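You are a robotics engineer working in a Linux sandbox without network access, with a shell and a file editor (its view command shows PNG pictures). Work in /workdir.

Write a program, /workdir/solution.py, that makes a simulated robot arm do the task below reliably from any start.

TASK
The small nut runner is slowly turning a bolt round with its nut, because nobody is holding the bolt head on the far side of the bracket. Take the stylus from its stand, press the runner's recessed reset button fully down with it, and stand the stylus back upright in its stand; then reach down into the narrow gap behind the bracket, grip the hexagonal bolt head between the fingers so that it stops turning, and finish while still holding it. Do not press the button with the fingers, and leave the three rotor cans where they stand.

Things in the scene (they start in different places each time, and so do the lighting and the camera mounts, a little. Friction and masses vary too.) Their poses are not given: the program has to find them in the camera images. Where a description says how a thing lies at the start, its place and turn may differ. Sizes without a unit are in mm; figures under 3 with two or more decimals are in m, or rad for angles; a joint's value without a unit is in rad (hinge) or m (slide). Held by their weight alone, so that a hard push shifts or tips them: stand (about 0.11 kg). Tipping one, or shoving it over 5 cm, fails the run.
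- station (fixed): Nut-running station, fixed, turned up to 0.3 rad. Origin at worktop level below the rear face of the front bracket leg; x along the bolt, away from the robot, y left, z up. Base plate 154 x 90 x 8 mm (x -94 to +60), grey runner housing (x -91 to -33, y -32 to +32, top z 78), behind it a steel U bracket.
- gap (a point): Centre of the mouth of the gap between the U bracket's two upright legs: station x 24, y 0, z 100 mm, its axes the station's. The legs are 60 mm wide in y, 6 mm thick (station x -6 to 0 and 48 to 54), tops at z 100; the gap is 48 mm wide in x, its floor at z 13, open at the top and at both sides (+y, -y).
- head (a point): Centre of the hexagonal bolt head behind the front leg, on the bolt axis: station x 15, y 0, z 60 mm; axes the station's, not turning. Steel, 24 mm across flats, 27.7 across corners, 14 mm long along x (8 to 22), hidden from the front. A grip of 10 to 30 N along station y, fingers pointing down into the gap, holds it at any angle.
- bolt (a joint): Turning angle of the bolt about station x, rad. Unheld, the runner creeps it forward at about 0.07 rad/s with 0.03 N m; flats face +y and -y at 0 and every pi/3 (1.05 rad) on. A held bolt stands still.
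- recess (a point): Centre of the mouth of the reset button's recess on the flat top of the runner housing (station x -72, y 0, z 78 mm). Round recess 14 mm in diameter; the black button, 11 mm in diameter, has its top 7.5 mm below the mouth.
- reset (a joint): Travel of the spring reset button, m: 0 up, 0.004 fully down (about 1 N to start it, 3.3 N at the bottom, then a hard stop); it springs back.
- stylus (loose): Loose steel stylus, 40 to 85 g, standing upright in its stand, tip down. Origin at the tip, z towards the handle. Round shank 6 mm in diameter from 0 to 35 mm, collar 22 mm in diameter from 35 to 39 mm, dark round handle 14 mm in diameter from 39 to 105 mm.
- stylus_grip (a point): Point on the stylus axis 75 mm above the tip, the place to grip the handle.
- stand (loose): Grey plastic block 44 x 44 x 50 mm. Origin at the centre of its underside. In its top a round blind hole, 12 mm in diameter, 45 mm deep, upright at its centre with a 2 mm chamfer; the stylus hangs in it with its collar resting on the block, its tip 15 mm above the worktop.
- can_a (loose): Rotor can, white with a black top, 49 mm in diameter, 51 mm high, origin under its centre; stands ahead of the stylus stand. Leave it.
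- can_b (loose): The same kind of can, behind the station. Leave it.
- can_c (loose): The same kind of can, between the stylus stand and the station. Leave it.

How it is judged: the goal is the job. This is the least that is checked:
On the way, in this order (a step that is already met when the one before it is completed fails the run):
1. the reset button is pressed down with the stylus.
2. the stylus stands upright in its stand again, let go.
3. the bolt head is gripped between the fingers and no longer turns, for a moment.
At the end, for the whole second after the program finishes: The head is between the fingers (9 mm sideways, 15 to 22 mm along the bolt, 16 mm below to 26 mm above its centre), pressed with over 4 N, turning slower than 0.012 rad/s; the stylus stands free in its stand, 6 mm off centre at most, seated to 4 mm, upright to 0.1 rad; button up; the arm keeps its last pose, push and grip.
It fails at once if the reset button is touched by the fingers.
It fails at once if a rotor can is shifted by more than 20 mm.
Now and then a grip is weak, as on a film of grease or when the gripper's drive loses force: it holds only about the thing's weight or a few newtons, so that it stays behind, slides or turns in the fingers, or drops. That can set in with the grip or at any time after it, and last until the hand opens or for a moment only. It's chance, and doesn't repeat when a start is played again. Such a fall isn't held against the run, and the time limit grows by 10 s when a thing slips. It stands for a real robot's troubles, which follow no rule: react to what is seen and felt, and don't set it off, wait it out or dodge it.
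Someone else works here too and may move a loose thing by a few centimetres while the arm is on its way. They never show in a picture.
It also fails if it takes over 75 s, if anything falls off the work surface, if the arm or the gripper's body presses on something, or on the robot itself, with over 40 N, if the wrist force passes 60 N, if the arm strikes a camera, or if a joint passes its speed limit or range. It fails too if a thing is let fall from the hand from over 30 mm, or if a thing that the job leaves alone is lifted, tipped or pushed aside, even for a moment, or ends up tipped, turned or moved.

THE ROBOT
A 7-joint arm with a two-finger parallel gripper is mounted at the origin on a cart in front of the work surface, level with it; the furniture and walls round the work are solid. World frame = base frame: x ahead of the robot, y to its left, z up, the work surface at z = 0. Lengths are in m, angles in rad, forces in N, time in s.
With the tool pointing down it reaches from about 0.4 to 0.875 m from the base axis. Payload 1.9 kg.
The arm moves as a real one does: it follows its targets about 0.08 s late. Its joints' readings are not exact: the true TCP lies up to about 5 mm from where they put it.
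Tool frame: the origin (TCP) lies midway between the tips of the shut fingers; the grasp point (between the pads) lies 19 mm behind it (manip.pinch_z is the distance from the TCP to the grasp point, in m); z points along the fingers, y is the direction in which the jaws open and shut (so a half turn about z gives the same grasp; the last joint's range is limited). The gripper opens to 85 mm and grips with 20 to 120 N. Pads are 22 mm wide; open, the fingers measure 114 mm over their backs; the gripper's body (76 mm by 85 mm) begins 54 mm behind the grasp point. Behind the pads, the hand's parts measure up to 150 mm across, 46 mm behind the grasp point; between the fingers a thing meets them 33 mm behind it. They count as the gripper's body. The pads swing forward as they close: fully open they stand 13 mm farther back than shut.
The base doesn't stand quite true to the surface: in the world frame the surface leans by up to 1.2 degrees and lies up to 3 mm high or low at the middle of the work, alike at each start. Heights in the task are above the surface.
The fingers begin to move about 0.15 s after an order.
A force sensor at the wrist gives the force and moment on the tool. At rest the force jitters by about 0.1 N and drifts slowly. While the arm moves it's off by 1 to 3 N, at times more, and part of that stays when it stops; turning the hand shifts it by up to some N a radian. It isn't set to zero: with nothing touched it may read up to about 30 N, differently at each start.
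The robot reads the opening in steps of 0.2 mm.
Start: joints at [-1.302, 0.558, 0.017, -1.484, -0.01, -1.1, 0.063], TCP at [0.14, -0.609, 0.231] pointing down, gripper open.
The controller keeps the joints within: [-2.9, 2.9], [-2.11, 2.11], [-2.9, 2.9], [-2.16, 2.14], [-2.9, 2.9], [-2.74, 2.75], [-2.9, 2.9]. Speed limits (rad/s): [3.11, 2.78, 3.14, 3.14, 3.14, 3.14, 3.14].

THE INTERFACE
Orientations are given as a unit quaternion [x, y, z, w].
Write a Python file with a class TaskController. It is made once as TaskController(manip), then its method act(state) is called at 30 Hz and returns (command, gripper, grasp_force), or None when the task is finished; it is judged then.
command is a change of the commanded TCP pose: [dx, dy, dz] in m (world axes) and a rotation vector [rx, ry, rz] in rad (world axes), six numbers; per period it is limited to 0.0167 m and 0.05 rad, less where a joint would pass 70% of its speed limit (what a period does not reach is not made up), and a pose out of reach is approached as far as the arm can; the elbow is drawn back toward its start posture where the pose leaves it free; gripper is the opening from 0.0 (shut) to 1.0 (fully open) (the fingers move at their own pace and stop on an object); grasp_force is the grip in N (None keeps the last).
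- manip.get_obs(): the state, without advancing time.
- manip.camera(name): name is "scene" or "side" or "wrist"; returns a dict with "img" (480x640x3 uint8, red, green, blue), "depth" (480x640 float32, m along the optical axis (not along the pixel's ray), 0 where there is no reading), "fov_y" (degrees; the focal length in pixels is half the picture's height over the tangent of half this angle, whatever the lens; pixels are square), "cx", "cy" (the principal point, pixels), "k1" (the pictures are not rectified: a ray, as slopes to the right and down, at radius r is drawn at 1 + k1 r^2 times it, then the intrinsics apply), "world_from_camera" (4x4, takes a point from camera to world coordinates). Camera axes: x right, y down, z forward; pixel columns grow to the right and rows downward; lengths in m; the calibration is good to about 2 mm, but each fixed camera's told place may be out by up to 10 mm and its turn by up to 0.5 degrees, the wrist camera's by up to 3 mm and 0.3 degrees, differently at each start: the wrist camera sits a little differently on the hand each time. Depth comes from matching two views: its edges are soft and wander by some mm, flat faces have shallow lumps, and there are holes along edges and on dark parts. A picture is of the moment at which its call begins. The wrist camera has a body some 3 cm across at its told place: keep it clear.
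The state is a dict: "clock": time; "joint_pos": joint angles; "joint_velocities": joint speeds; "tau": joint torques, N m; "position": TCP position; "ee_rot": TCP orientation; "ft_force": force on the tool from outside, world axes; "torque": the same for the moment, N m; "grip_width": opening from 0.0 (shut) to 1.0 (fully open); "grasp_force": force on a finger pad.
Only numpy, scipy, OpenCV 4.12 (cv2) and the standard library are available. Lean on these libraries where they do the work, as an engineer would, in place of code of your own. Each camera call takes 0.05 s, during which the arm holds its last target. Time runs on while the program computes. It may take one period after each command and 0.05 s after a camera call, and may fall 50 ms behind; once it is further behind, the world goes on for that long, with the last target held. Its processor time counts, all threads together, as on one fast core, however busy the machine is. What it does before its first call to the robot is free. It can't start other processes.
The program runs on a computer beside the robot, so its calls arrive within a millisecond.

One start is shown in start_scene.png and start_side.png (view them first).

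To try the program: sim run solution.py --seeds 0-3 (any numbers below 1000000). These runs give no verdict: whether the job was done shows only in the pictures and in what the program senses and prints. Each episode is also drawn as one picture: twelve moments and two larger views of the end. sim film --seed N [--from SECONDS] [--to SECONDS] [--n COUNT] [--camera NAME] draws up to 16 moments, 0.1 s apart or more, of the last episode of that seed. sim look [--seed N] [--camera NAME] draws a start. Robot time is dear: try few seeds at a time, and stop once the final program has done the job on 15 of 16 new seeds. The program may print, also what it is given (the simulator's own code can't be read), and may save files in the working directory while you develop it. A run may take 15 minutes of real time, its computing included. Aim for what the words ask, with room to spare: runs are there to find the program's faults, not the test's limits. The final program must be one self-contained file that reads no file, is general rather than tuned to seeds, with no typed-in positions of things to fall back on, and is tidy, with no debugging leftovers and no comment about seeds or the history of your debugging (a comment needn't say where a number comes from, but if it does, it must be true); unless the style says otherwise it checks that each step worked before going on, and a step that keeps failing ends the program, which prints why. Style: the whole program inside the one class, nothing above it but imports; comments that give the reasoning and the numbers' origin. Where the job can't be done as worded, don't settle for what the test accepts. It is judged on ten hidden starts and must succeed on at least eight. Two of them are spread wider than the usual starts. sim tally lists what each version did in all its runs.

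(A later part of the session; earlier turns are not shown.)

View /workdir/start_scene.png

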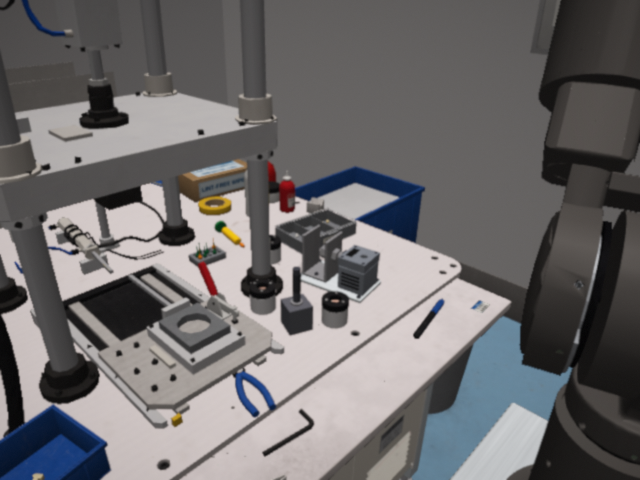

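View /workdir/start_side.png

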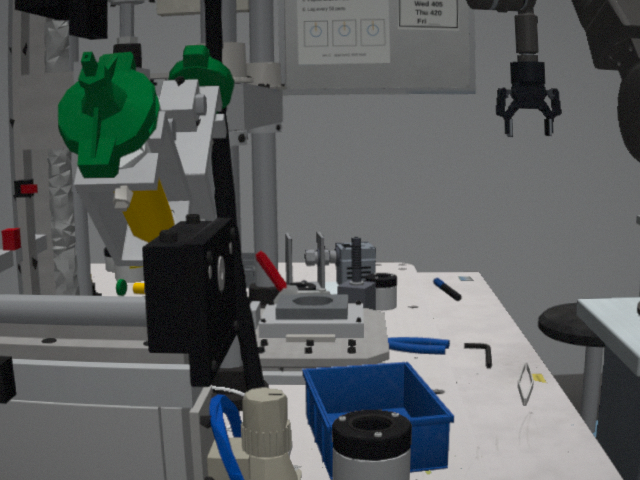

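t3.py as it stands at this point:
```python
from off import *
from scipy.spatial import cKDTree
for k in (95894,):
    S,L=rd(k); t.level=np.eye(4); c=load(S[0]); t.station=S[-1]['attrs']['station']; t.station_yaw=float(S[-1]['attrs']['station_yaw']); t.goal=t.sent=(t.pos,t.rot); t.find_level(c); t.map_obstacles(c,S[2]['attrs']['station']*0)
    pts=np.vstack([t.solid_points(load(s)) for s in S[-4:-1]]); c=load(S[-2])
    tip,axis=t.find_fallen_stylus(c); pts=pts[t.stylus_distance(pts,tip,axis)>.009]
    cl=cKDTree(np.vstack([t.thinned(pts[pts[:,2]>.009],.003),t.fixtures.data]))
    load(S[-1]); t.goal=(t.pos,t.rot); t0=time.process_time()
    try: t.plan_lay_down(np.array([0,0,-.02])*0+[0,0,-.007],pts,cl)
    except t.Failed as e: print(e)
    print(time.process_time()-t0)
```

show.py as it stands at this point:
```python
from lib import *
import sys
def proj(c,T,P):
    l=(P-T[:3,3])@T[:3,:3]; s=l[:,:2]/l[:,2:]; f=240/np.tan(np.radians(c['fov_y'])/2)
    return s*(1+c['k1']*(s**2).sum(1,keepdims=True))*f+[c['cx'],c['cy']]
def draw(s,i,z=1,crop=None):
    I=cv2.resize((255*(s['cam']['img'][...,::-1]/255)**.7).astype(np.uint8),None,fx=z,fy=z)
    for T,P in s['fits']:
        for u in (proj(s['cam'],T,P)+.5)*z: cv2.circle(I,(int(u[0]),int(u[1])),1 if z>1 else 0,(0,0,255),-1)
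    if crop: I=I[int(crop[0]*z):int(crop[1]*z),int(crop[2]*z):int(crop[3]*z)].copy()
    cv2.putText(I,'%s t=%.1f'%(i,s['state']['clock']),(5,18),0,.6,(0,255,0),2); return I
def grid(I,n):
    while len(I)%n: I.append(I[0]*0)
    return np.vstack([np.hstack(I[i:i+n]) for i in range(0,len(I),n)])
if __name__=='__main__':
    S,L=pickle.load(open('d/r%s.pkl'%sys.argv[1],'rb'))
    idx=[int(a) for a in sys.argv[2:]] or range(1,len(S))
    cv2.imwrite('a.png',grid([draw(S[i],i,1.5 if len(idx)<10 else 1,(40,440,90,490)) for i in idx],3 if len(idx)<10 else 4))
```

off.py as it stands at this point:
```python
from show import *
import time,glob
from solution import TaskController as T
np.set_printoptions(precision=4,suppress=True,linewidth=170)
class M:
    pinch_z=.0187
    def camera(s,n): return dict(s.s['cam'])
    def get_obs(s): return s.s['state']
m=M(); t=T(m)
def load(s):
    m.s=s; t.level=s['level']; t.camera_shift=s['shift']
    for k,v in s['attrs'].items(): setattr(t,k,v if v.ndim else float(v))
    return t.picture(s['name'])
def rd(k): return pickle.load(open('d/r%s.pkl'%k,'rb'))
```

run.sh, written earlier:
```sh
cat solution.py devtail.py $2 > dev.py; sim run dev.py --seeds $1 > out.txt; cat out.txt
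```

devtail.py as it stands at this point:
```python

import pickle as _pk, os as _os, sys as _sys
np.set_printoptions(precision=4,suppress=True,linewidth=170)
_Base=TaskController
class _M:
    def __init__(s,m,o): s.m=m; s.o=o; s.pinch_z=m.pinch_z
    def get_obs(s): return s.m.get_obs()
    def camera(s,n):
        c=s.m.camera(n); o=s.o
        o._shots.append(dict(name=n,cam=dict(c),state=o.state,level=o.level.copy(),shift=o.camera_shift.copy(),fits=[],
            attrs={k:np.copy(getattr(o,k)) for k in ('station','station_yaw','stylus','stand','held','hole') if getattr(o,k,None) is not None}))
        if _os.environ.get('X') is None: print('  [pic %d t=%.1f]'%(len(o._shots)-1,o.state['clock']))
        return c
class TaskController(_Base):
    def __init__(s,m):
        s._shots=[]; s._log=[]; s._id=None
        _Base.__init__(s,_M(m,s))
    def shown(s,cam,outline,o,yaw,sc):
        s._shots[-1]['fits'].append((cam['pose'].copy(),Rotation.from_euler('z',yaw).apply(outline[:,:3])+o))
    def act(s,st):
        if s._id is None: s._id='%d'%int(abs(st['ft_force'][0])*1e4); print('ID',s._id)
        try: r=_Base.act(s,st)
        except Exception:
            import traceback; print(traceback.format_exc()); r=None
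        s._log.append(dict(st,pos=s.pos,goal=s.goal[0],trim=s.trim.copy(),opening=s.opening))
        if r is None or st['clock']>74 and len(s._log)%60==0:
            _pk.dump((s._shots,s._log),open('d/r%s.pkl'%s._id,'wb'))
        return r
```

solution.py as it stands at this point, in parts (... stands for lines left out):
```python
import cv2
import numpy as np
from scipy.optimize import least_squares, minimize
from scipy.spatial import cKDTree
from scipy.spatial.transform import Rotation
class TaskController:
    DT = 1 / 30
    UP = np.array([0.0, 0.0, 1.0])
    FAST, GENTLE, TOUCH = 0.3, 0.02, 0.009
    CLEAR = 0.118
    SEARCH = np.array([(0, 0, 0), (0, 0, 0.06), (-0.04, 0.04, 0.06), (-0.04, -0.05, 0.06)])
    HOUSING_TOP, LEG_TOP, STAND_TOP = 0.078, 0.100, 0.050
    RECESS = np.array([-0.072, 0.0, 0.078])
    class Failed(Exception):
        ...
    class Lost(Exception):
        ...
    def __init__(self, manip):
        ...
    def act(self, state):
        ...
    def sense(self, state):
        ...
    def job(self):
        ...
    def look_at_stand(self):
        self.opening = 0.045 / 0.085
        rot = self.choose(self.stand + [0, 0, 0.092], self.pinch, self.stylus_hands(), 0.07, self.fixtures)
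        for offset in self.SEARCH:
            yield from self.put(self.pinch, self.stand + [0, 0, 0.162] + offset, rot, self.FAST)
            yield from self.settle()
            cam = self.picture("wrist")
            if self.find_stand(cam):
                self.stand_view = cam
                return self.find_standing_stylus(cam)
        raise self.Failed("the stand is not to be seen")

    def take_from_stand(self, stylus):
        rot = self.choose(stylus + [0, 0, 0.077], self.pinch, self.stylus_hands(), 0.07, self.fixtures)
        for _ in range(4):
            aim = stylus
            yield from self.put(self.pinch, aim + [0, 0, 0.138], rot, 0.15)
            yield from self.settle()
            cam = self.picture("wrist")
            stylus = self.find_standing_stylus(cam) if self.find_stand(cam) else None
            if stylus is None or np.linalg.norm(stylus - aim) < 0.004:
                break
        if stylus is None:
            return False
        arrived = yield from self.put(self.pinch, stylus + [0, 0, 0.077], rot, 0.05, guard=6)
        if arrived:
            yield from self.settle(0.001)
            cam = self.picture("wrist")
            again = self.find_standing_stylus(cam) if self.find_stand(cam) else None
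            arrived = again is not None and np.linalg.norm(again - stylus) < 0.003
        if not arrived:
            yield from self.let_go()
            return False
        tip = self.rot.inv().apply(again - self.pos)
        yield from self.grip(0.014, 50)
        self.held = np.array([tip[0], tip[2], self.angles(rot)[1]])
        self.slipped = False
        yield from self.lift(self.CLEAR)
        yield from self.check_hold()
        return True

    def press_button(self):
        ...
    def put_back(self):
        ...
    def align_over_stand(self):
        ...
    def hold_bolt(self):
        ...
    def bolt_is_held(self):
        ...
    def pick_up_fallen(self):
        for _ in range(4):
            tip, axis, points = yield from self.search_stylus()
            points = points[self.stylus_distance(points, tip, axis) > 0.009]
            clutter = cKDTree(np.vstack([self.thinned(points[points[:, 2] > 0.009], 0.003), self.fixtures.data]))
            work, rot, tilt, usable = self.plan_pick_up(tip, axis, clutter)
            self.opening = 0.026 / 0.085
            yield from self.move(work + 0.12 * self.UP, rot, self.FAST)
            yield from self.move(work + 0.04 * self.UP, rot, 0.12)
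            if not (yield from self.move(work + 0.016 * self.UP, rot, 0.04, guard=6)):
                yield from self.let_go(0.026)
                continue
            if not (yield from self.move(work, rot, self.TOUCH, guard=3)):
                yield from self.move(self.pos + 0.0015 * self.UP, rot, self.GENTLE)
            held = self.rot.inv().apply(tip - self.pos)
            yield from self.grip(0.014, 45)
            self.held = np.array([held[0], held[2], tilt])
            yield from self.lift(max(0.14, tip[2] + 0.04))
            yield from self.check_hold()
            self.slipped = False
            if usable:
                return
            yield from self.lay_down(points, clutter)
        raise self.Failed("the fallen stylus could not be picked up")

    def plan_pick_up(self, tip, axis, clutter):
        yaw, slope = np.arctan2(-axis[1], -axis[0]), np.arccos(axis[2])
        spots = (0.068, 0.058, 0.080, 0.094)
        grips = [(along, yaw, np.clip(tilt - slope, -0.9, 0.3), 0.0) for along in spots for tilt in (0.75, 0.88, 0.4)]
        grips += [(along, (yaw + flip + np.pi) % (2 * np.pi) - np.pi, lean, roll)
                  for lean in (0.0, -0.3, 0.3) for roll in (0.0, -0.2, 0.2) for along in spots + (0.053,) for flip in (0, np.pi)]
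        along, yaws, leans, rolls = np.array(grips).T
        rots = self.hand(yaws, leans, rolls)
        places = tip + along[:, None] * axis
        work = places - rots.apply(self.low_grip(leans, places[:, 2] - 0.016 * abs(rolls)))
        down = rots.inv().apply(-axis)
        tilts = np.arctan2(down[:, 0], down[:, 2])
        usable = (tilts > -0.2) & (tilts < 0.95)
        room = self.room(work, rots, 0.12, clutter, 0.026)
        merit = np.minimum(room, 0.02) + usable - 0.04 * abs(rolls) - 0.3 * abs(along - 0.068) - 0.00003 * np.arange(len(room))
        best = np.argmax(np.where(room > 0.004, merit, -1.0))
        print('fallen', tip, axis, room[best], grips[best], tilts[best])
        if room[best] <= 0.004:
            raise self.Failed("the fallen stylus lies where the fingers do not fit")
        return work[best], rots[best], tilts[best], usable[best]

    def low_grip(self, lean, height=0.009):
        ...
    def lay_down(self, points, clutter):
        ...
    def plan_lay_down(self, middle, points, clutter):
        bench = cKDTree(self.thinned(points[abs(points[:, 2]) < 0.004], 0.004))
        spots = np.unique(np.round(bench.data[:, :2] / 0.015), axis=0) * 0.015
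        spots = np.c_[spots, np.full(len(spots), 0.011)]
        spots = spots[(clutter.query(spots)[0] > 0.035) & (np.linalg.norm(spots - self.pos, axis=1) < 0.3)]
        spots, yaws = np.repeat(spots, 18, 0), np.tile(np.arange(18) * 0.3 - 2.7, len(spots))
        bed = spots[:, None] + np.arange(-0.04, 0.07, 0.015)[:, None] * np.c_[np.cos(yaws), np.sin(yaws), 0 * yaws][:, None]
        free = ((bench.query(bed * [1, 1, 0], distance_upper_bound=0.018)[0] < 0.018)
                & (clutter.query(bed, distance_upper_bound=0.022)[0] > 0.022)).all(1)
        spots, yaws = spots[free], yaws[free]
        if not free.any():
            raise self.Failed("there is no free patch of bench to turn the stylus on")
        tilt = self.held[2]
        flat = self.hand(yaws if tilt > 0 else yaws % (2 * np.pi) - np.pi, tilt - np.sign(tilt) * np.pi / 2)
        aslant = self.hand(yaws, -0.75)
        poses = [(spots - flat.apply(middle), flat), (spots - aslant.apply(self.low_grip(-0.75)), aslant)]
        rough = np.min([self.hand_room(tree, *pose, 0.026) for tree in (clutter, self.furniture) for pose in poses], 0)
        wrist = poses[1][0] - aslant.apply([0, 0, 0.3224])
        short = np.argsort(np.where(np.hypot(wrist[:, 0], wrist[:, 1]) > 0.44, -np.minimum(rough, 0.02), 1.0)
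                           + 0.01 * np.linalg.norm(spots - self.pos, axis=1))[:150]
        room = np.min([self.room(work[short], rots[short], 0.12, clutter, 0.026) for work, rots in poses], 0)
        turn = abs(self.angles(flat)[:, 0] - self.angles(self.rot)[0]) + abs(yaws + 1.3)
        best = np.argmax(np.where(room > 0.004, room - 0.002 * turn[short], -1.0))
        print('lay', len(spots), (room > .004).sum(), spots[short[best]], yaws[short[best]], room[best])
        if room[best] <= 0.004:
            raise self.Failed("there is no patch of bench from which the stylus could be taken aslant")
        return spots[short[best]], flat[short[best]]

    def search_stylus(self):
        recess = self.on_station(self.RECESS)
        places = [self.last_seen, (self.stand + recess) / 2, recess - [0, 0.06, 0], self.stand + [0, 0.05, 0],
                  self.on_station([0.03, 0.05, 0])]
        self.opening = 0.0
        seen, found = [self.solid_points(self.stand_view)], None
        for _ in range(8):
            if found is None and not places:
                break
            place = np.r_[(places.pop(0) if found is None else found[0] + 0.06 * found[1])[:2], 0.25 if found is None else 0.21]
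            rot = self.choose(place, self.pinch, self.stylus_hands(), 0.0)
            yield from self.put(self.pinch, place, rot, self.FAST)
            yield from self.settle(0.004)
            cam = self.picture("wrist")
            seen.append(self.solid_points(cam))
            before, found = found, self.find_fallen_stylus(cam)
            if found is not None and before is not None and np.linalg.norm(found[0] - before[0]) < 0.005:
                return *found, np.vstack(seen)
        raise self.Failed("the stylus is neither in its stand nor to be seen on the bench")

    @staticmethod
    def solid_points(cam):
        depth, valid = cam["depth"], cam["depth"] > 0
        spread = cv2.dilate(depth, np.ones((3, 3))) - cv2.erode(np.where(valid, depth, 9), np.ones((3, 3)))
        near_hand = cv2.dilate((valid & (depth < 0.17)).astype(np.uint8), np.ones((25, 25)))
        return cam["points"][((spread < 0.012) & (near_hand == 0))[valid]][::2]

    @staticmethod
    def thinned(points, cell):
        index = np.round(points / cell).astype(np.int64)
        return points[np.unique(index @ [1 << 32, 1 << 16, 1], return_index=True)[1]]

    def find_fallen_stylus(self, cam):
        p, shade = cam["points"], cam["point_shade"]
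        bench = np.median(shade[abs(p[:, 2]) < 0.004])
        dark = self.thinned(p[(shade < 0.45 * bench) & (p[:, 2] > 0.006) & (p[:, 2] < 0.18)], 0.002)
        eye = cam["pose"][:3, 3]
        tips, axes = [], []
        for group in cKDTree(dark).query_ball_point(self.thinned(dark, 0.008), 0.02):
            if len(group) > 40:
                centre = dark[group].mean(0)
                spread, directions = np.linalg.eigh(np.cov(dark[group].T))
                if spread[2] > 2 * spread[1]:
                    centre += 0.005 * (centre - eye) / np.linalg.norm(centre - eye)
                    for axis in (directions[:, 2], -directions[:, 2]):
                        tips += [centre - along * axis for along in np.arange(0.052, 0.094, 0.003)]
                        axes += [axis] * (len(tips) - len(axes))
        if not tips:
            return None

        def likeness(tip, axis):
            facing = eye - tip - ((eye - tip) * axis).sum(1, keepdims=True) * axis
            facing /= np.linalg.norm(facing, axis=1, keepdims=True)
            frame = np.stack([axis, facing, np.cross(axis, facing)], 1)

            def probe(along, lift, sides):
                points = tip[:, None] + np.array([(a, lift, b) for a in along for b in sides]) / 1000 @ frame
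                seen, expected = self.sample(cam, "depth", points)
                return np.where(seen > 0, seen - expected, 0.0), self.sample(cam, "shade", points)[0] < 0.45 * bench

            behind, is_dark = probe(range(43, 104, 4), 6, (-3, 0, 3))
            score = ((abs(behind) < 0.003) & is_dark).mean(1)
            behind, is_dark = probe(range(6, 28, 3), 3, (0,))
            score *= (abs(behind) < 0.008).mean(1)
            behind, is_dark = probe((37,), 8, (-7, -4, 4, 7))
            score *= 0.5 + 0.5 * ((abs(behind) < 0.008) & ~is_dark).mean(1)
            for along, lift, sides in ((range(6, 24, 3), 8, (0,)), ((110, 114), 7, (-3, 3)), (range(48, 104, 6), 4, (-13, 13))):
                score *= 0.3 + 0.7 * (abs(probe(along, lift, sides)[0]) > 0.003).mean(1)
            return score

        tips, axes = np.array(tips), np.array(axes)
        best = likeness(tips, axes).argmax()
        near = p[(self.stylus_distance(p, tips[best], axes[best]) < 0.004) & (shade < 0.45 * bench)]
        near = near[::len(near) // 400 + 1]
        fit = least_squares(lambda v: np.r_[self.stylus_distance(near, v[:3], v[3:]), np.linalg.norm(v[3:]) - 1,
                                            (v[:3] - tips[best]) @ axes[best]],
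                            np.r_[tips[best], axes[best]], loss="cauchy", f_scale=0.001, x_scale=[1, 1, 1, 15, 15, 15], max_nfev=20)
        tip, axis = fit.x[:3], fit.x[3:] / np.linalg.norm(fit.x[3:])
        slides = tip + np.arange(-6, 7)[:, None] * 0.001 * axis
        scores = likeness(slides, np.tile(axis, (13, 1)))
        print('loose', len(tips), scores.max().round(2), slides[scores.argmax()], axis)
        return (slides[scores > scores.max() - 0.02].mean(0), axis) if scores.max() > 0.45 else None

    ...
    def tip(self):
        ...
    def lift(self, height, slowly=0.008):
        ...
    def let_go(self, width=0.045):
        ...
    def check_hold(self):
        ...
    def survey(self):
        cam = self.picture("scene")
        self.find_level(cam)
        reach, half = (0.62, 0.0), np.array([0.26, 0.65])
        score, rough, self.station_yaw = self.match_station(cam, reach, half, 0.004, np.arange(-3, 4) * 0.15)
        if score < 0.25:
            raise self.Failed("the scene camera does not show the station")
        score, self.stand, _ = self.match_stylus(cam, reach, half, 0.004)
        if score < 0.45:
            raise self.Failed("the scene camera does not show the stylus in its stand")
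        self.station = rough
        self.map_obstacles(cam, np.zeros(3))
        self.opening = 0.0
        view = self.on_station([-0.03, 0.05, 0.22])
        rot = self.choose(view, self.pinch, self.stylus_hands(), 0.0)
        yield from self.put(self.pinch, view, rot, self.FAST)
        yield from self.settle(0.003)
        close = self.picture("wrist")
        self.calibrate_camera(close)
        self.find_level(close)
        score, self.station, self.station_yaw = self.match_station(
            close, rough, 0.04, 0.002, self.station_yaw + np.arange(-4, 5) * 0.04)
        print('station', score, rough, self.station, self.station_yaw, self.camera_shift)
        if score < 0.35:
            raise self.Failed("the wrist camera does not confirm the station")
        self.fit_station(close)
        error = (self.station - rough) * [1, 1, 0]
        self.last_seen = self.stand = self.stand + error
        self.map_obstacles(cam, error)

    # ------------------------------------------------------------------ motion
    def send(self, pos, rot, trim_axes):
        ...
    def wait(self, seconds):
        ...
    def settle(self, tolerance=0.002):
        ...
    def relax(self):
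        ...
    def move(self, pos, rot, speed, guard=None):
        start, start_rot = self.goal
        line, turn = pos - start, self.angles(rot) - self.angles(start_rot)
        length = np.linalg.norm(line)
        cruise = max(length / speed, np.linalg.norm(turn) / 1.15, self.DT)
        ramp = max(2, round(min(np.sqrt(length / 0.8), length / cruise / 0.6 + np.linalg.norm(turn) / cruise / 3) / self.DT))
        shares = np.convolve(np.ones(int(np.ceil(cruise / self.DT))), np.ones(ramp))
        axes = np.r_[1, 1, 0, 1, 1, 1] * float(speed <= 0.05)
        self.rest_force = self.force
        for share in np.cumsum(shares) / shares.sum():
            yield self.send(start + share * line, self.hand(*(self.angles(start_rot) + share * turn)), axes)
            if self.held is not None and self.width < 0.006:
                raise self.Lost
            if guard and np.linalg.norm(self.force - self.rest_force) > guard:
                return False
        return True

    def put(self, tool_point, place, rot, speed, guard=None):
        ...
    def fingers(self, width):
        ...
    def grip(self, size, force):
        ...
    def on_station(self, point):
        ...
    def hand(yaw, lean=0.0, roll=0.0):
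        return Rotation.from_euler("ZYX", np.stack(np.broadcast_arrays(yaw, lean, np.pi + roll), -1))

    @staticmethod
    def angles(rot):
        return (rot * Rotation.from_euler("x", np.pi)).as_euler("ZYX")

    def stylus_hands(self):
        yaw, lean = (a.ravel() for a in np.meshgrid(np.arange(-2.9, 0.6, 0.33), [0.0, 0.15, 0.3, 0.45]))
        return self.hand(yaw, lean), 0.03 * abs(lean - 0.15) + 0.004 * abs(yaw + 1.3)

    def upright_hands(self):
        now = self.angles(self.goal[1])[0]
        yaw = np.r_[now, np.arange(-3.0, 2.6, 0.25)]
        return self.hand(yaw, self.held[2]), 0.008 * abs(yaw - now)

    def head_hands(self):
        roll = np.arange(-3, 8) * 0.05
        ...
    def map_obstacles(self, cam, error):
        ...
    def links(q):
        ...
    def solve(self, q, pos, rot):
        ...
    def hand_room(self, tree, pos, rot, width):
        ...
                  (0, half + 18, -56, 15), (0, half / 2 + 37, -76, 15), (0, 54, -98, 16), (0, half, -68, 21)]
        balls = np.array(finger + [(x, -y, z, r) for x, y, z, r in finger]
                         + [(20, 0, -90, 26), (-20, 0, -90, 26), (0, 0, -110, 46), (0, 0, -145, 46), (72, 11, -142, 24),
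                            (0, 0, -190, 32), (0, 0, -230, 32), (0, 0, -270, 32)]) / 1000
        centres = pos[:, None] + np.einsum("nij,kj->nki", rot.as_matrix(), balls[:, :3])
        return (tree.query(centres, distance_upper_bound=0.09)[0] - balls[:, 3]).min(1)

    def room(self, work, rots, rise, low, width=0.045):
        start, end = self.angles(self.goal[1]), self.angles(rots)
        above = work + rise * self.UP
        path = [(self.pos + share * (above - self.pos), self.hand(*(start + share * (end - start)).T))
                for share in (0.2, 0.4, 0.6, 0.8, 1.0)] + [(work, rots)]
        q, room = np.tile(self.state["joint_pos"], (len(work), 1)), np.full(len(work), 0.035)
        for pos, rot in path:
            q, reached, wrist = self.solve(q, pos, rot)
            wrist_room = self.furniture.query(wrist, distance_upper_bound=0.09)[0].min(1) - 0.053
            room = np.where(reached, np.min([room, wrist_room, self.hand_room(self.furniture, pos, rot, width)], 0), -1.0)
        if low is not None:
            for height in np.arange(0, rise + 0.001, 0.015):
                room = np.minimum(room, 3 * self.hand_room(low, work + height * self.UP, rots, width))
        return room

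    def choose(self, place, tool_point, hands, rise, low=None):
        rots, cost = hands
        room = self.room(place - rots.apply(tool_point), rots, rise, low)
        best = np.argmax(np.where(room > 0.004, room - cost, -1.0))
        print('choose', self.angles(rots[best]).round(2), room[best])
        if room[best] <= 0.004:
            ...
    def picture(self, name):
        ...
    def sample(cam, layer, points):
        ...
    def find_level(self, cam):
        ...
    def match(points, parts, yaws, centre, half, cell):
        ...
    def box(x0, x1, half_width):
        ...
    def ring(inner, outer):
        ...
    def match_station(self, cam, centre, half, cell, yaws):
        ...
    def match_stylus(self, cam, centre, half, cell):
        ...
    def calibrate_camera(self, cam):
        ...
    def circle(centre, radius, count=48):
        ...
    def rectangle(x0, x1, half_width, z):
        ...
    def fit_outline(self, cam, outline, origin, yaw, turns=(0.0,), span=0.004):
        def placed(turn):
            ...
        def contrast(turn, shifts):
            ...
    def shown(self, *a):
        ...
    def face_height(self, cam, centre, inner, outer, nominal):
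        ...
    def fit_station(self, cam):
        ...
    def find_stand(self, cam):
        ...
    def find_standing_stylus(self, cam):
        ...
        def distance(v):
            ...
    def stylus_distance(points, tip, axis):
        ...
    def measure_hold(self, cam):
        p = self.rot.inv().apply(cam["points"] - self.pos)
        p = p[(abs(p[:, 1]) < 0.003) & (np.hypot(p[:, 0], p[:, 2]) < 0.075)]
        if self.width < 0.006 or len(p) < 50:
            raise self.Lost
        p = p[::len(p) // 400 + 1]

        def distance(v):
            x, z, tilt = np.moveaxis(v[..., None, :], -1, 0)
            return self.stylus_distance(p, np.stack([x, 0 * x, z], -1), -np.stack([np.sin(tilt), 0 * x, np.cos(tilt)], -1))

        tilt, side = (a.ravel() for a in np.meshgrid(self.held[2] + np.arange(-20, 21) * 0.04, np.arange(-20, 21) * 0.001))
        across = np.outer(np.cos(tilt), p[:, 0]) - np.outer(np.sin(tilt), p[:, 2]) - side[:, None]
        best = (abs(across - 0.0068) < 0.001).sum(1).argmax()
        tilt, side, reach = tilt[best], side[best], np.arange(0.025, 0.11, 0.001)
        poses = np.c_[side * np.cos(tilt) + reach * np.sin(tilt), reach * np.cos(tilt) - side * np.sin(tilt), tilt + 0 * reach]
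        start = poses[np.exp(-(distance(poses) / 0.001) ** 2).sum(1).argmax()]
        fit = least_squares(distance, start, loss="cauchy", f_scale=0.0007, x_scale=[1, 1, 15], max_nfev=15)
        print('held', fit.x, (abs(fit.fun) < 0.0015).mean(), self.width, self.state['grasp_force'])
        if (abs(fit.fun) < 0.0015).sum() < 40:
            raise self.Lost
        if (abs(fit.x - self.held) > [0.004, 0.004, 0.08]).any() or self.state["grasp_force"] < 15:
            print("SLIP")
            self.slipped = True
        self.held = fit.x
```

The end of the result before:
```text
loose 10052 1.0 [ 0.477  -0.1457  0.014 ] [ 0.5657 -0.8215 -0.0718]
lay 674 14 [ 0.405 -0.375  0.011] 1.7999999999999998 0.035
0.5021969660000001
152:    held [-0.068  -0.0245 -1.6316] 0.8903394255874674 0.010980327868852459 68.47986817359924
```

```bash
cd /workdir; python3 - <<'E'
import re
s=open('solution.py').read()
def rep(name,new):
    global s
    m=re.search(r'(    @staticmethod\n)?    def %s\(.*?(?=\n    (def |@static|@prop|# ---)|\Z)'%name,s,re.S)
    s=s[:m.start()]+new.strip('\n')+'\n'+s[m.end():]
s=s.replace("best = (abs(across - 0.0068) < 0.001)","facing = np.sign(0.072 * np.cos(tilt) + 0.142 * np.sin(tilt))\n        best = (abs(across - 0.0068 * facing[:, None]) < 0.001)")
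rep('low_grip','''
    @staticmethod
    def low_grip(lean, depth=0.006):
        x = 0.006 * np.sin(lean)
        return np.stack(np.broadcast_arrays(x, 0.0, ((0.011 - abs(x)) * np.sin(abs(lean)) - depth) / np.cos(lean)), -1)
''')
s=s.replace("self.low_grip(leans, places[:, 2] - 0.016 * abs(rolls))","self.low_grip(leans, (0.006 if slope > 1.2 else 0.012) - 0.012 * abs(rolls))")
s=s.replace("(p[:, 2] > 0.006) & (p[:, 2] < 0.18)], 0.002)","(p[:, 2] > -0.012) & (p[:, 2] < 0.18)], 0.002)")
s=s.replace('''        spots, yaws = spots[free], yaws[free]
''','''        ledge = cKDTree(self.thinned(points[points[:, 2] < -0.007] * [1, 1, 0], 0.004))
        free &= (ledge.query(bed * [1, 1, 0], distance_upper_bound=0.015)[0] > 0.015).all(1)
        spots, yaws = spots[free], yaws[free]
''')
open('solution.py','w').write(s)
E
python3 t3.py; (cat drop2.py; echo "TIMES=[3.2,4.0,2.6,9.6,3.5]") > tmp.py;  sh run.sh 2-6 tmp.py | grep -vE "pic |stand |standing|station|choose"
```

```text
loose 15064 0.98 [ 0.4761 -0.1452  0.014 ] [ 0.5711 -0.8178 -0.0715]
lay 258 0 [ 0.615 -0.21   0.011] -0.6000000000000001 -1.0
there is no patch of bench from which the stylus could be taken aslant
0.7346770669999998
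seed 2: stopped at 48.16 s: the arm or the gripper's body pressed on something with over 40 N (arm wrist1 on press_frame_c4) (48.16 s, 2.55 s of it while the program computed)
  peaks (forces smoothed over 0.04 s; joint_speed as a share of its limit): {'wrist_N': 7.72, 'joint_speed': 0.68}
  printed:
    ID 3160
    DROP at 11.5917
    held [0.0116 0.0579 0.145 ] 0.975 0.012745023419203746 48.633484840393066
    The stylus left the fingers at 12.7 s; looking for it.
    loose 19236 1.0 [ 0.5662 -0.1742  0.013 ] [-0.1013 -0.9931 -0.0583]
    loose 15596 0.98 [ 0.5667 -0.1733  0.0127] [-0.1    -0.9934 -0.0557]
    fallen [ 0.5667 -0.1738  0.0127] [-0.1    -0.9934 -0.0557] 0.01920894186209935 (0.068, np.float64(1.4705002370339093), -0.3, 0.0) 1.326536896571764
    held [0.0641 0.0125 1.332 ] 0.949748743718593 0.011960714285714286 44.3228405714035
    lay 851 40 [ 0.45  -0.255  0.011] 0.5999999999999996 0.035
    loose 16744 0.88 [ 0.5069 -0.2161  0.0133] [-0.8204 -0.5691 -0.0565]
    loose 13720 0.84 [ 0.5073 -0.2165  0.0138] [-0.8229 -0.5645 -0.0645]
    fallen [ 0.5073 -0.2165  0.0138] [-0.8229 -0.5645 -0.0645] 0.035 (0.068, np.float64(0.6012603196059182), np.float64(-0.8853336155394931), 0.0) 0.7499999999999999
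    held [0.034  0.0513 0.7324] 0.8370927318295739 0.007647014051522249 41.588045954704285
seed 3: ran (53.76 s, 1.06 s of it while the program computed)
  peaks (forces smoothed over 0.04 s; joint_speed as a share of its limit): {'wrist_N': 29.02, 'joint_speed': 0.67}
  printed:
    ID 38702
    DROP at 10.9
    held [0.0118 0.0575 0.1474] 0.979746835443038 0.012745023419203746 48.630765080451965
    The stylus left the fingers at 11.8 s; looking for it.
    loose 16212 1.0 [ 0.5049 -0.1405  0.0135] [-0.0854 -0.9941 -0.0662]
    loose 15008 1.0 [ 0.5051 -0.1412  0.0127] [-0.0882 -0.9946 -0.0556]
    fallen [ 0.5051 -0.1412  0.0127] [-0.0882 -0.9946 -0.0556] 0.028420127427165383 (0.068, np.float64(1.4823380667015482), np.float64(-0.876408283955056), 0.0) 0.75
    held [0.0401 0.0469 0.739 ] 0.9445843828715366 0.011568559718969555 45.89121222496033
    held [0.0402 0.0462 0.7452] 0.941952506596306 0.011568559718969555 45.8888179063797
    held [0.0406 0.0468 0.7432] 0.8223350253807107 0.011568559718969555 45.90260982513428
    held [0.0408 0.0465 0.7492] 0.7341772151898734 0.011568559718969555 46.62797927856445
    press False 11.951736309005472 0.012425821785363007
    held [0.041  0.0466 0.7505] 0.9692307692307692 0.011568559718969555 45.935999751091
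    held [0.0404 0.0464 0.7453] 0.8278481012658228 0.011568559718969555 45.92922627925873
    held [0.0409 0.0465 0.7493] 0.7939698492462312 0.011568559718969555 45.93354105949402
    held [0.0422 0.0463 0.7629] 0.6151832460732984 0.011568559718969555 46.056488156318665
    seat True 0.03598091959018865
    bolt [np.float32(0.0013999891), np.float32(0.00012668906)] [25.2338  0.0241 25.3537  0.0241 25.3881  0.0241]
    Done at 52.4 s: button pressed, stylus in its stand, bolt held.
seed 4: stopped at 85.00 s: out of time (85.0 s, 3.11 s of it while the program computed)
  peaks (forces smoothed over 0.04 s; joint_speed as a share of its limit): {'wrist_N': 16.15, 'joint_speed': 0.57}
  printed:
    ID 95894
    DROP at 11.725
    held [0.0109 0.0586 0.1454] 0.9453125 0.012745023419203746 48.64810824394226
    held [-0.0388 -0.0073 -0.7082] 1.0 0.024117505854800936 0.0
    SLIP
    The stylus left the fingers at 12.7 s; looking for it.
    loose 16856 0.9 [ 0.622  -0.1508  0.0127] [-0.7026 -0.7096 -0.0526]
    loose 19992 1.0 [ 0.6243 -0.1494  0.0124] [-0.6932 -0.7185 -0.0559]
    fallen [ 0.6236 -0.1501  0.0123] [-0.6932 -0.7185 -0.0559] 0.035 (0.068, np.float64(-2.338272257581213), 0.3, 0.0) -1.3267170332226783
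    held [-0.0618  0.0128 -1.3248] 0.9444444444444444 0.01176463700234192 44.225576519966125
    lay 306 1 [ 0.435 -0.375  0.011] 1.7999999999999998 0.035
    loose 12152 0.98 [ 0.4227 -0.3111  0.0135] [ 0.2321 -0.9711 -0.0557]
    loose 8820 1.0 [ 0.4223 -0.3122  0.0138] [ 0.2405 -0.969  -0.056 ]
    fallen [ 0.4223 -0.3122  0.0138] [ 0.2405 -0.969  -0.056 ] 0.035 (0.068, np.float64(1.8140316270666703), np.float64(-0.87685253163725), 0.0) 0.75
    The stylus left the fingers at 42.5 s; looking for it.
    loose 14896 1.0 [ 0.4237 -0.3102  0.0129] [ 0.2403 -0.9697 -0.0434]
    loose 8876 0.98 [ 0.4228 -0.3106  0.0143] [ 0.2522 -0.9653 -0.0671]
    fallen [ 0.4228 -0.3106  0.0143] [ 0.2522 -0.9653 -0.0671] 0.035 (0.068, np.float64(1.82634253475665), np.float64(-0.8879435311165977), 0.0) 0.7500000000000001
    held [0.042  0.0494 0.7369] 0.9125964010282777 0.011568559718969555 43.81192088127136
    held [0.0424 0.0493 0.7391] 0.9447236180904522 0.011568559718969555 43.8747775554657
    held [0.0423 0.0491 0.7392] 0.8987341772151899 0.011568559718969555 43.88169229030609
    held [0.043  0.0483 0.7546] 0.7308707124010554 0.011568559718969555 44.61068272590637
    press False 12.527819671104261 0.012191042409451971
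    held [0.0424 0.0488 0.7435] 0.9285714285714286 0.011568559718969555 43.93109142780304
    held [0.0429 0.0495 0.7414] 0.8272251308900523 0.011568559718969555 43.91539514064789
    held [0.0424 0.0491 0.7407] 0.7731958762886598 0.011568559718969555 43.91414165496826
    held [0.0431 0.0486 0.7518] 0.5856777493606138 0.011568559718969555 43.96570086479187
    seat True 0.03510231509167422
seed 5: ran (33.32 s, 3.59 s of it while the program computed)
  peaks (forces smoothed over 0.04 s; joint_speed as a share of its limit): {'wrist_N': 6.82, 'joint_speed': 0.37}
  printed:
    ID 19264
    DROP at 11.875
    held [0.0117 0.0616 0.1467] 0.9300518134715026 0.012548946135831383 50.420987606048584
    held [-0.0017  0.1057 -0.0282] 0.6157024793388429 0.02549004683840749 0.0
    SLIP
    The stylus left the fingers at 12.8 s; looking for it.
    loose 16324 0.74 [ 0.7361 -0.1723  0.0127] [-0.8336 -0.5496 -0.0552]
    loose 24864 0.63 [ 0.6177 -0.2498  0.0023] [0.8318 0.5497 0.077 ]
    loose 23912 0.73 [ 0.7358 -0.1724  0.0128] [-0.8355 -0.545  -0.0698]
    loose 24920 0.62 [ 0.6184 -0.2496  0.0026] [0.8286 0.5551 0.0736]
    loose 24080 0.61 [ 0.6175 -0.2496  0.0027] [0.8352 0.545  0.0741]
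    fallen [ 0.6171 -0.2499  0.0026] [0.8352 0.545  0.0741] 0.019668655769074186 (0.08, np.float64(-2.5634267858491686), 0.3, -0.2) 1.7922635070155937
    held [ 0.081  -0.0215  1.8099] 0.8282828282828283 0.012941100702576114 16.922663748264313
    lay 199 0 [ 0.75  -0.09   0.011] 2.3999999999999995 -1.0
    Stopped at 31.3 s: there is no patch of bench from which the stylus could be taken aslant
seed 6: ran (27.77 s, 1.56 s of it while the program computed)
  peaks (forces smoothed over 0.04 s; joint_speed as a share of its limit): {'wrist_N': 23.32, 'joint_speed': 0.33}
  printed:
    ID 43429
    DROP at 13.15
    held [0.0113 0.0572 0.1443] 0.9705093833780161 0.012745023419203746 48.63117814064026
    held [0.0113 0.0572 0.145 ] 0.9768637532133676 0.014117564402810303 1.0176251269876957
    SLIP
    The stylus left the fingers at 14.1 s; looking for it.
    loose 20160 0.75 [ 0.449  -0.2593  0.019 ] [-0.7899  0.5806 -0.1974]
    loose 15344 0.81 [ 0.4439 -0.2576  0.0198] [-0.7714  0.5983 -0.2167]
    fallen [ 0.4458 -0.2591  0.0204] [-0.7714  0.5983 -0.2167] 0.035 (0.068, np.float64(-0.6596436915545287), 0.3, 0.0) 2.0892548137057774
    held [ 0.0914 -0.0414  1.9782] 0.6146095717884131 0.01176463700234192 43.850165605545044
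    SLIP
    lay 164 0 [ 0.615 -0.195  0.011] -0.6000000000000001 -1.0
    Stopped at 26.1 s: there is no patch of bench from which the stylus could be taken aslant
seed 2 drawn, picture: /workdir/pics/film_48_2.png
seed 3 drawn, picture: /workdir/pics/film_48_3.png
seed 4 drawn, picture: /workdir/pics/film_48_4.png
seed 5 drawn, picture: /workdir/pics/film_48_5.png
seed 6 drawn, picture: /workdir/pics/film_48_6.png
5 run
```

```bash
cd /workdir; sim film --seed 2 --from 44 --to 48.2 --n 8 --camera side; sim film --seed 2 --from 44 --to 48.2 --n 8 --camera scene; grep -A60 "^seed 2" out.txt | grep -E "choose|fallen" | tail -3;  python3 -c "
from show import *
S,L=pickle.load(open('d/r19264.pkl','rb')); I=[draw(s,i) for i,s in enumerate(S)][-6:-3]+[draw(S[-1],0)]
S,L=pickle.load(open('d/r43429.pkl','rb')); I+=[draw(s,i) for i,s in enumerate(S)][-2:]
cv2.imwrite('a.png',grid(I,3))"; ls -t pics | head -3
```

View /workdir/a.png

```text
picture: /workdir/pics/part_0_2.png
picture: /workdir/pics/part_1_2.png
    choose [0.   0.73 0.  ] 0.035
    choose [-1.25  0.15 -0.  ] 0.035
    choose [-1.58  0.15 -0.  ] 0.035
part_1_2.png
part_0_2.png
film_48_6.png
```

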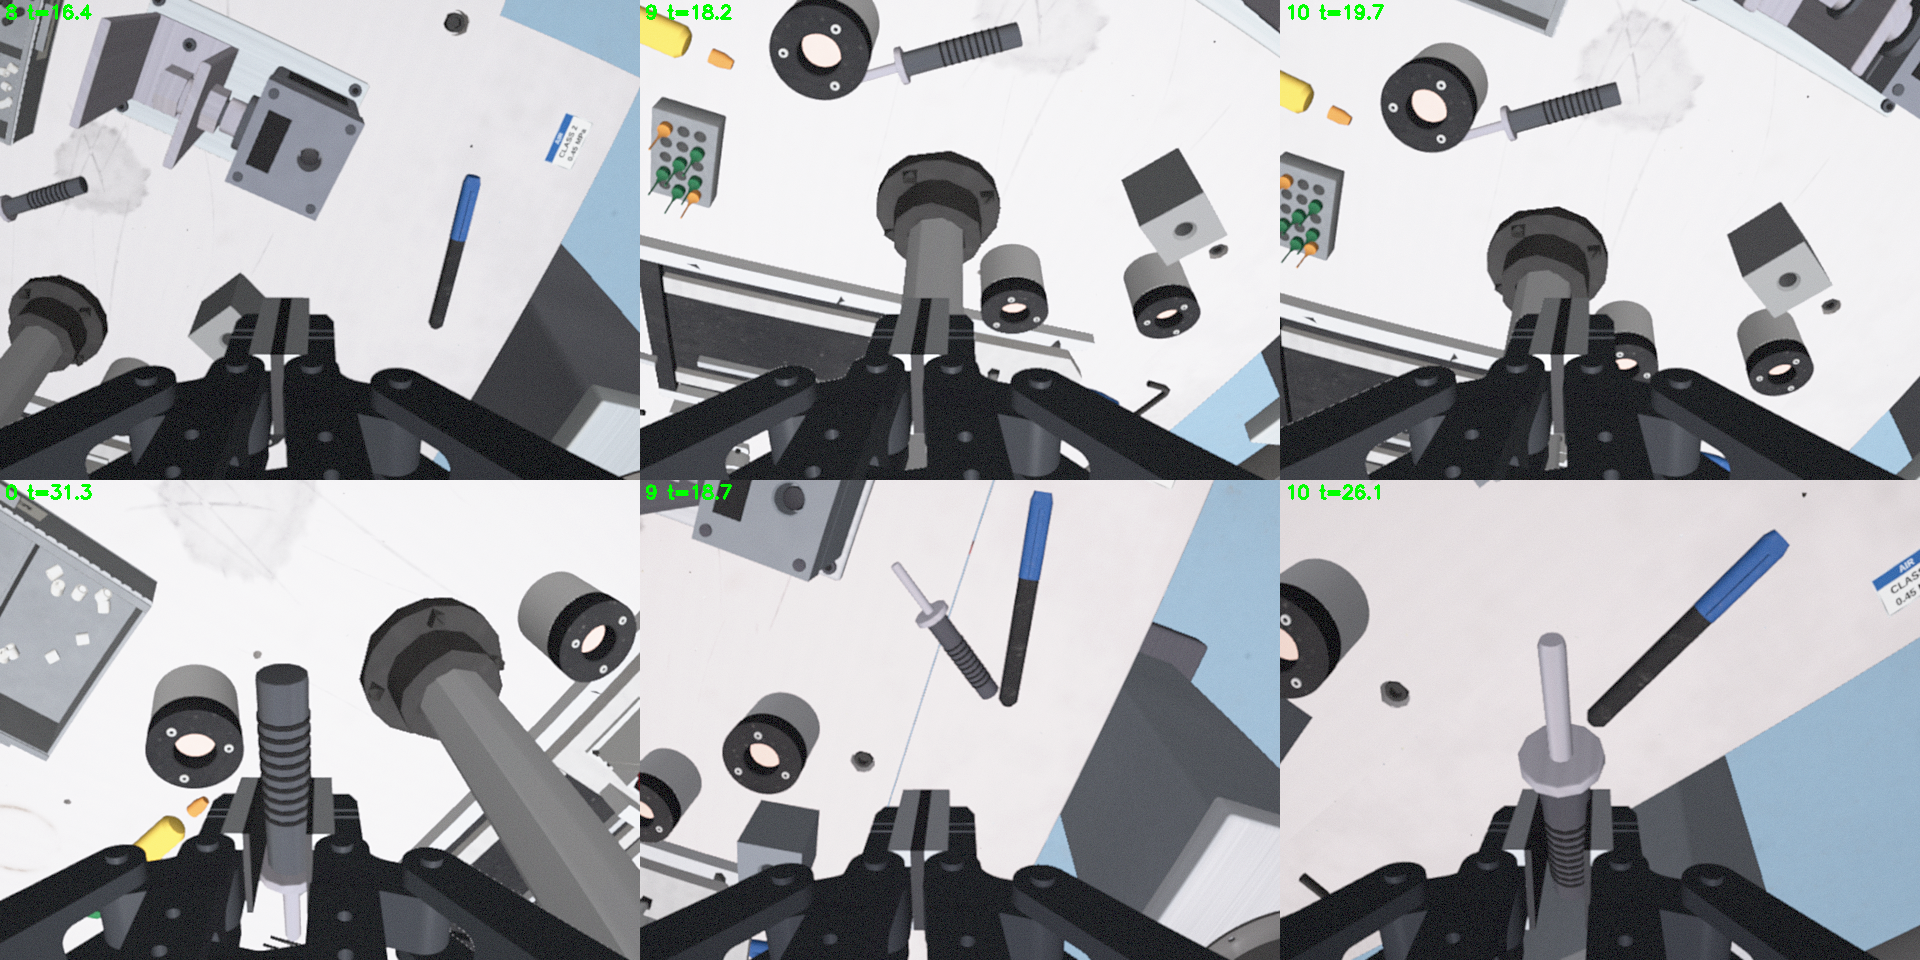

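View /workdir/pics/part_1_2.png

```bash
cd /workdir; awk '/^seed 2: /,/^seed 3: /' out.txt | tail -12
```

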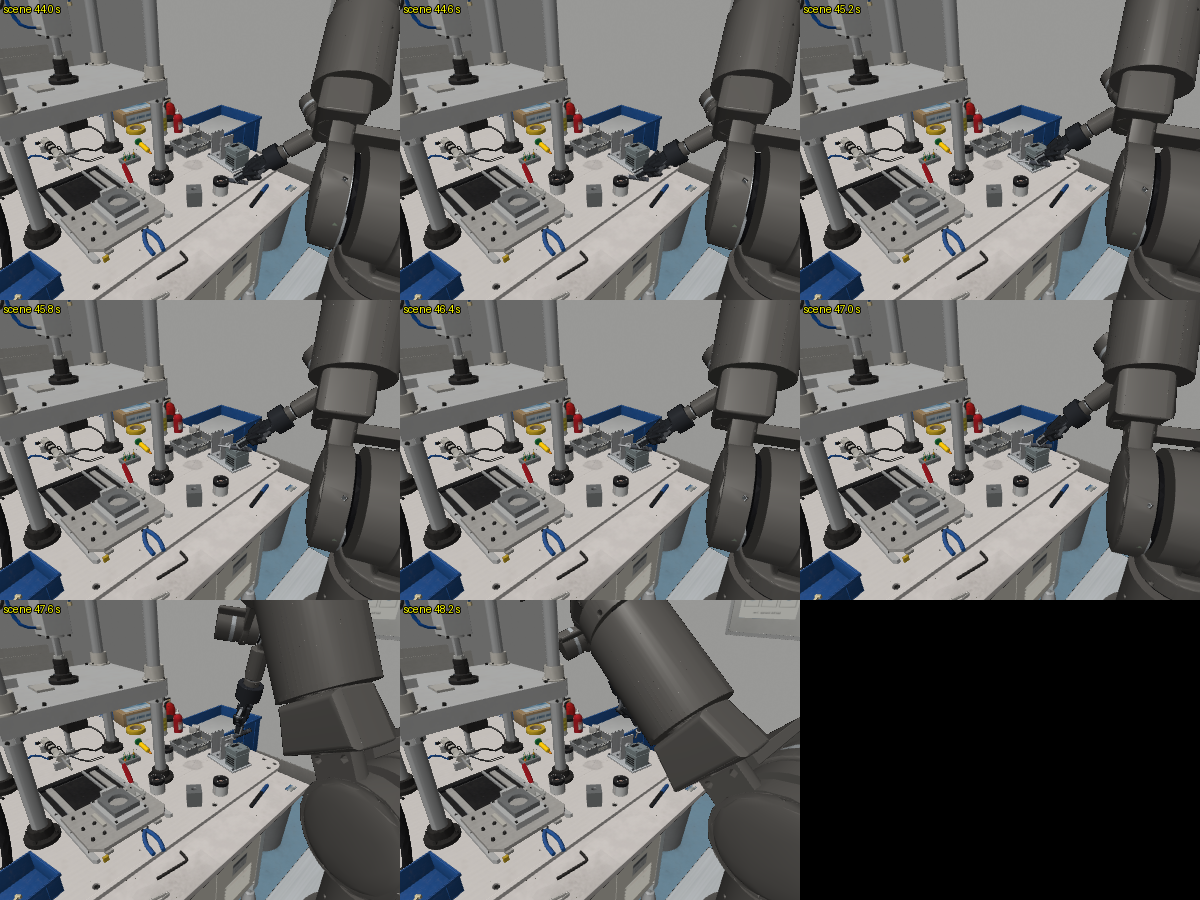

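```text
    lay 851 40 [ 0.45  -0.255  0.011] 0.5999999999999996 0.035
    choose [-1.25  0.15 -0.  ] 0.035
      [pic 11 t=36.2]
    loose 16744 0.88 [ 0.5069 -0.2161  0.0133] [-0.8204 -0.5691 -0.0565]
    choose [-1.25  0.15 -0.  ] 0.035
      [pic 12 t=37.3]
    loose 13720 0.84 [ 0.5073 -0.2165  0.0138] [-0.8229 -0.5645 -0.0645]
    fallen [ 0.5073 -0.2165  0.0138] [-0.8229 -0.5645 -0.0645] 0.035 (0.068, np.float64(0.6012603196059182), np.float64(-0.8853336155394931), 0.0) 0.7499999999999999
      [pic 13 t=46.6]
    held [0.034  0.0513 0.7324] 0.8370927318295739 0.007647014051522249 41.588045954704285
    choose [0.   0.73 0.  ] 0.035
seed 3: ran (53.76 s, 1.06 s of it while the program computed)
```

```bash
cd /workdir; python3 - <<'E'
import re
s=open('solution.py').read()
def rep(name,new):
    global s
    m=re.search(r'(    @staticmethod\n)?    def %s\(.*?(?=\n    (def |@static|@prop|# ---)|\Z)'%name,s,re.S)
    s=s[:m.start()]+new.strip('\n')+'\n'+s[m.end():]
def sub(a,b):
    global s
    assert a in s,a
    s=s.replace(a,b)
rep('solve','''
    def solve(self, q, pos, rot, swing):
        to_world = Rotation.from_matrix(self.level[:3, :3]).inv()
        pos, rot, q = to_world.apply(pos - self.level[:3, 3]), to_world * rot, q.copy()
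        if not swing:
            q[:, 2] *= 0.6
        for _ in range(5):
            axes, points, tcp, frame = self.links(q)
            error = np.c_[pos - tcp, (rot * Rotation.from_matrix(frame).inv()).as_rotvec()]
            jac = np.concatenate([np.cross(axes, tcp[:, None] - points), axes], 2)
            jac[:, 2] *= swing
            q += (jac @ np.linalg.solve(jac.transpose(0, 2, 1) @ jac + 1e-4 * np.eye(6), error[..., None]))[..., 0]
        limits = np.array([2.9, 2.11, 2.9, 2.14, 2.9, 2.74, 2.9]) - 0.06
        reached = (np.linalg.norm(error, axis=1) < 0.005) & (abs(q) < limits).all(1)
        wrist = points[:, None, 5] + axes[:, None, 5] * np.array([0.054, 0.01, -0.04])[:, None]
        forearm = points[:, None, 5] - axes[:, None, 4] * np.arange(0.06, 0.3, 0.05)[:, None]
        centres = np.concatenate([wrist, forearm], 1) @ self.level[:3, :3].T + self.level[:3, 3]
        room = self.furniture.query(centres, distance_upper_bound=0.09)[0].min(1) - 0.053
        return q, np.where(reached, room, -1.0)
''')
rep('room','''
    def room(self, work, rots, rise, low, width=0.045):
        start, end = self.angles(self.goal[1]), self.angles(rots)
        above = work + rise * self.UP
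        path = [(self.pos + share * (above - self.pos), self.hand(*(start + share * (end - start)).T))
                for share in np.arange(1, 8) / 7] + [(work, rots)]
        rooms = [np.full(len(work), 0.035)] + [self.hand_room(self.furniture, *pose, width) for pose in path]
        for swing in (False, True):
            q = np.tile(self.state["joint_pos"], (len(work), 1))
            for pose in path:
                q, arm_room = self.solve(q, *pose, swing)
                rooms.append(arm_room)
        if low is not None:
            rooms += [3 * self.hand_room(low, work + height * self.UP, rots, width) for height in np.arange(0, rise, 0.015)]
        return np.min(rooms, 0)
''')
rep('stylus_hands','''
    def stylus_hands(self):
        now = self.angles(self.goal[1])[0]
        yaw, lean = (a.ravel() for a in np.meshgrid(np.r_[now, np.arange(-2.9, 0.6, 0.33)], [0.0, 0.15, 0.3, 0.45]))
        return self.hand(yaw, lean), 0.03 * abs(lean - 0.15) + 0.004 * abs(yaw - now)
''')
sub('''        cruise = max(length / speed, np.linalg.norm(turn) / 1.15, self.DT)''','''        cruise = max(length / speed, np.linalg.norm(turn / [1.15, 0.8, 0.8]), self.DT)''')
sub('''        for share in np.cumsum(shares) / shares.sum():
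''','''        shares, tick = np.r_[0, np.cumsum(shares) / shares.sum()], 0.0
        while tick < len(shares) - 1:
            tick += np.clip(2.5 - abs(self.state["joint_velocities"]).max() / 0.8, 0.3, 1.0)
            share = np.interp(tick, np.arange(len(shares)), shares)
''')
sub("(0.006 if slope > 1.2 else 0.012) - 0.012 * abs(rolls)","0.010")
sub("def low_grip(lean, depth=0.006)","def low_grip(lean)"); sub("- depth) / np.cos","- 0.010) / np.cos"); sub("self.low_grip(leans, 0.010)","self.low_grip(leans)")
sub("self.move(work, rot, self.TOUCH, guard=3)","self.move(work, rot, self.TOUCH, guard=2)")
sub('''score *= 0.5 + 0.5 * ((abs(behind) < 0.008) & ~is_dark).mean(1)
            for along, lift, sides in (''','''score *= 0.3 + 0.7 * ((abs(behind) < 0.007) & ~is_dark).mean(1)
            for along, lift, sides in ((range(12, 28, 3), 0, (-11, 11)), ''')
sub("(abs(probe(along, lift, sides)[0]) > 0.003)","(abs(probe(along, lift, sides)[0]) > 0.004)")
sub('''        bench = cKDTree(self.thinned(points[abs(points[:, 2]) < 0.004], 0.004))
        spots = np.unique(np.round(bench.data[:, :2] / 0.015), axis=0) * 0.015
        spots = np.c_[spots, np.full(len(spots), 0.011)]
        spots = spots[(clutter.query(spots)[0] > 0.035) & (np.linalg.norm(spots - self.pos, axis=1) < 0.3)]
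''','''        cell, corner = 0.004, self.pos[:2] - 0.4
        index = np.clip((points[:, :2] - corner) / cell, 0, 199).astype(int)
        high, low = np.full((200, 200), -1.0), np.full((200, 200), 1.0)
        np.maximum.at(high, tuple(index.T), points[:, 2])
        np.minimum.at(low, tuple(index.T), points[:, 2])
        disc = cv2.getStructuringElement(cv2.MORPH_ELLIPSE, (11, 11))
        seen = cv2.morphologyEx((high > -1).astype(np.uint8), cv2.MORPH_CLOSE, disc) > 0
        high, low = cv2.dilate(high, disc), cv2.erode(low, disc)
        flat_bench = seen & (high - low < 0.008) & (abs(high) < 0.02)
        cells = np.argwhere(flat_bench[20:180:3, 20:180:3]) * 3 + 20
        spots = np.c_[corner + (cells + 0.5) * cell, (high + low)[tuple(cells.T)] / 2 + 0.011]
''')
a=s.index("        free = ((bench.query(bed"); b=s.index("        spots, yaws = spots[free]")
s=s[:a]+"        free = flat_bench[tuple(((bed[..., :2] - corner) / cell).astype(int).T)].all(0)\n"+s[b:]
sub('''        short = np.argsort(np.where(np.hypot(wrist[:, 0], wrist[:, 1]) > 0.44, -np.minimum(rough, 0.02), 1.0)
''','''        in_reach = (np.hypot(wrist[:, 0], wrist[:, 1]) > 0.46) & (np.hypot(spots[:, 0], spots[:, 1]) > 0.46)
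        short = np.argsort(np.where(in_reach, -np.minimum(rough, 0.012), 1.0)
''')
sub("seen, found = [self.solid_points(self.stand_view)], None","seen, found = [self.solid_points(self.stand_view), self.station_points], None")
sub("        self.fit_station(close)\n","        self.fit_station(close)\n        self.station_points = self.solid_points(close)\n")
sub("        self.map_obstacles(cam, error)\n","        self.map_obstacles(cam, error)\n        self.station_points = self.station_points[np.linalg.norm((self.station_points - self.stand)[:, :2], axis=1) > 0.05]\n")
open('solution.py','w').write(s)
E
sed -i "s/st\['clock'\]>74 and len(s._log)%60==0/st['clock']>15 and len(s._log)%150==0 and len(s._shots)>0 and hasattr(s,'_t')/" devtail.py
cat > t3.py <<'E'
from off import *
from scipy.spatial import cKDTree
S,L=rd(19264)
for i in (8,9,10,11,12): t.find_fallen_stylus(load(S[i]))
for k in (19264,43429):
    S,L=rd(k); t.level=np.eye(4); c=load(S[0]); t.station=S[-1]['attrs']['station']; t.station_yaw=float(S[-1]['attrs']['station_yaw']); t.goal=t.sent=(t.pos,t.rot); t.find_level(c); t.map_obstacles(c,S[2]['attrs']['station']*0)
    S[1]['level']=S[2]['level'];S[1]['shift']=S[2]['shift']
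    pts=np.vstack([t.solid_points(load(s)) for s in [S[1]]+S[7:-1]]); c=load(S[-2])
    tip,axis=t.find_fallen_stylus(c); pts=pts[t.stylus_distance(pts,tip,axis)>.009]
    cl=cKDTree(np.vstack([t.thinned(pts[pts[:,2]>.009],.003),t.fixtures.data]))
    load(S[-1]); t.goal=(t.pos,t.rot); t0=time.process_time()
    try: t.plan_lay_down(np.array([0,0,-.02])*0+[0,0,-.007],pts,cl)
    except t.Failed as e: print(e)
    print(time.process_time()-t0)
E
python3 t3.py
```

```text
loose 16324 0.71 [ 0.7363 -0.1723  0.0125] [-0.8346 -0.5483 -0.0527]
loose 24864 0.61 [ 0.7351 -0.1724  0.0129] [-0.8333 -0.5478 -0.0745]
loose 23912 0.69 [ 0.7358 -0.1724  0.0128] [-0.8355 -0.545  -0.0698]
loose 24920 0.35 [ 0.6184 -0.2496  0.0026] [0.8286 0.5551 0.0736]
loose 24080 0.69 [ 0.7359 -0.172   0.0132] [-0.833  -0.5482 -0.0741]
loose 24080 0.69 [ 0.7359 -0.172   0.0132] [-0.833  -0.5482 -0.0741]
lay 288 0 [ 0.632  -0.2113  0.011 ] -4.440892098500626e-16 -1.0
there is no patch of bench from which the stylus could be taken aslant
1.061130769000001
loose 15344 0.68 [ 0.4443 -0.2587  0.0199] [-0.7671  0.6041 -0.2159]
lay 729 0 [ 0.3381 -0.3199  0.0017] 1.7999999999999998 -1.0
there is no patch of bench from which the stylus could be taken aslant
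0.8381593239999994
```

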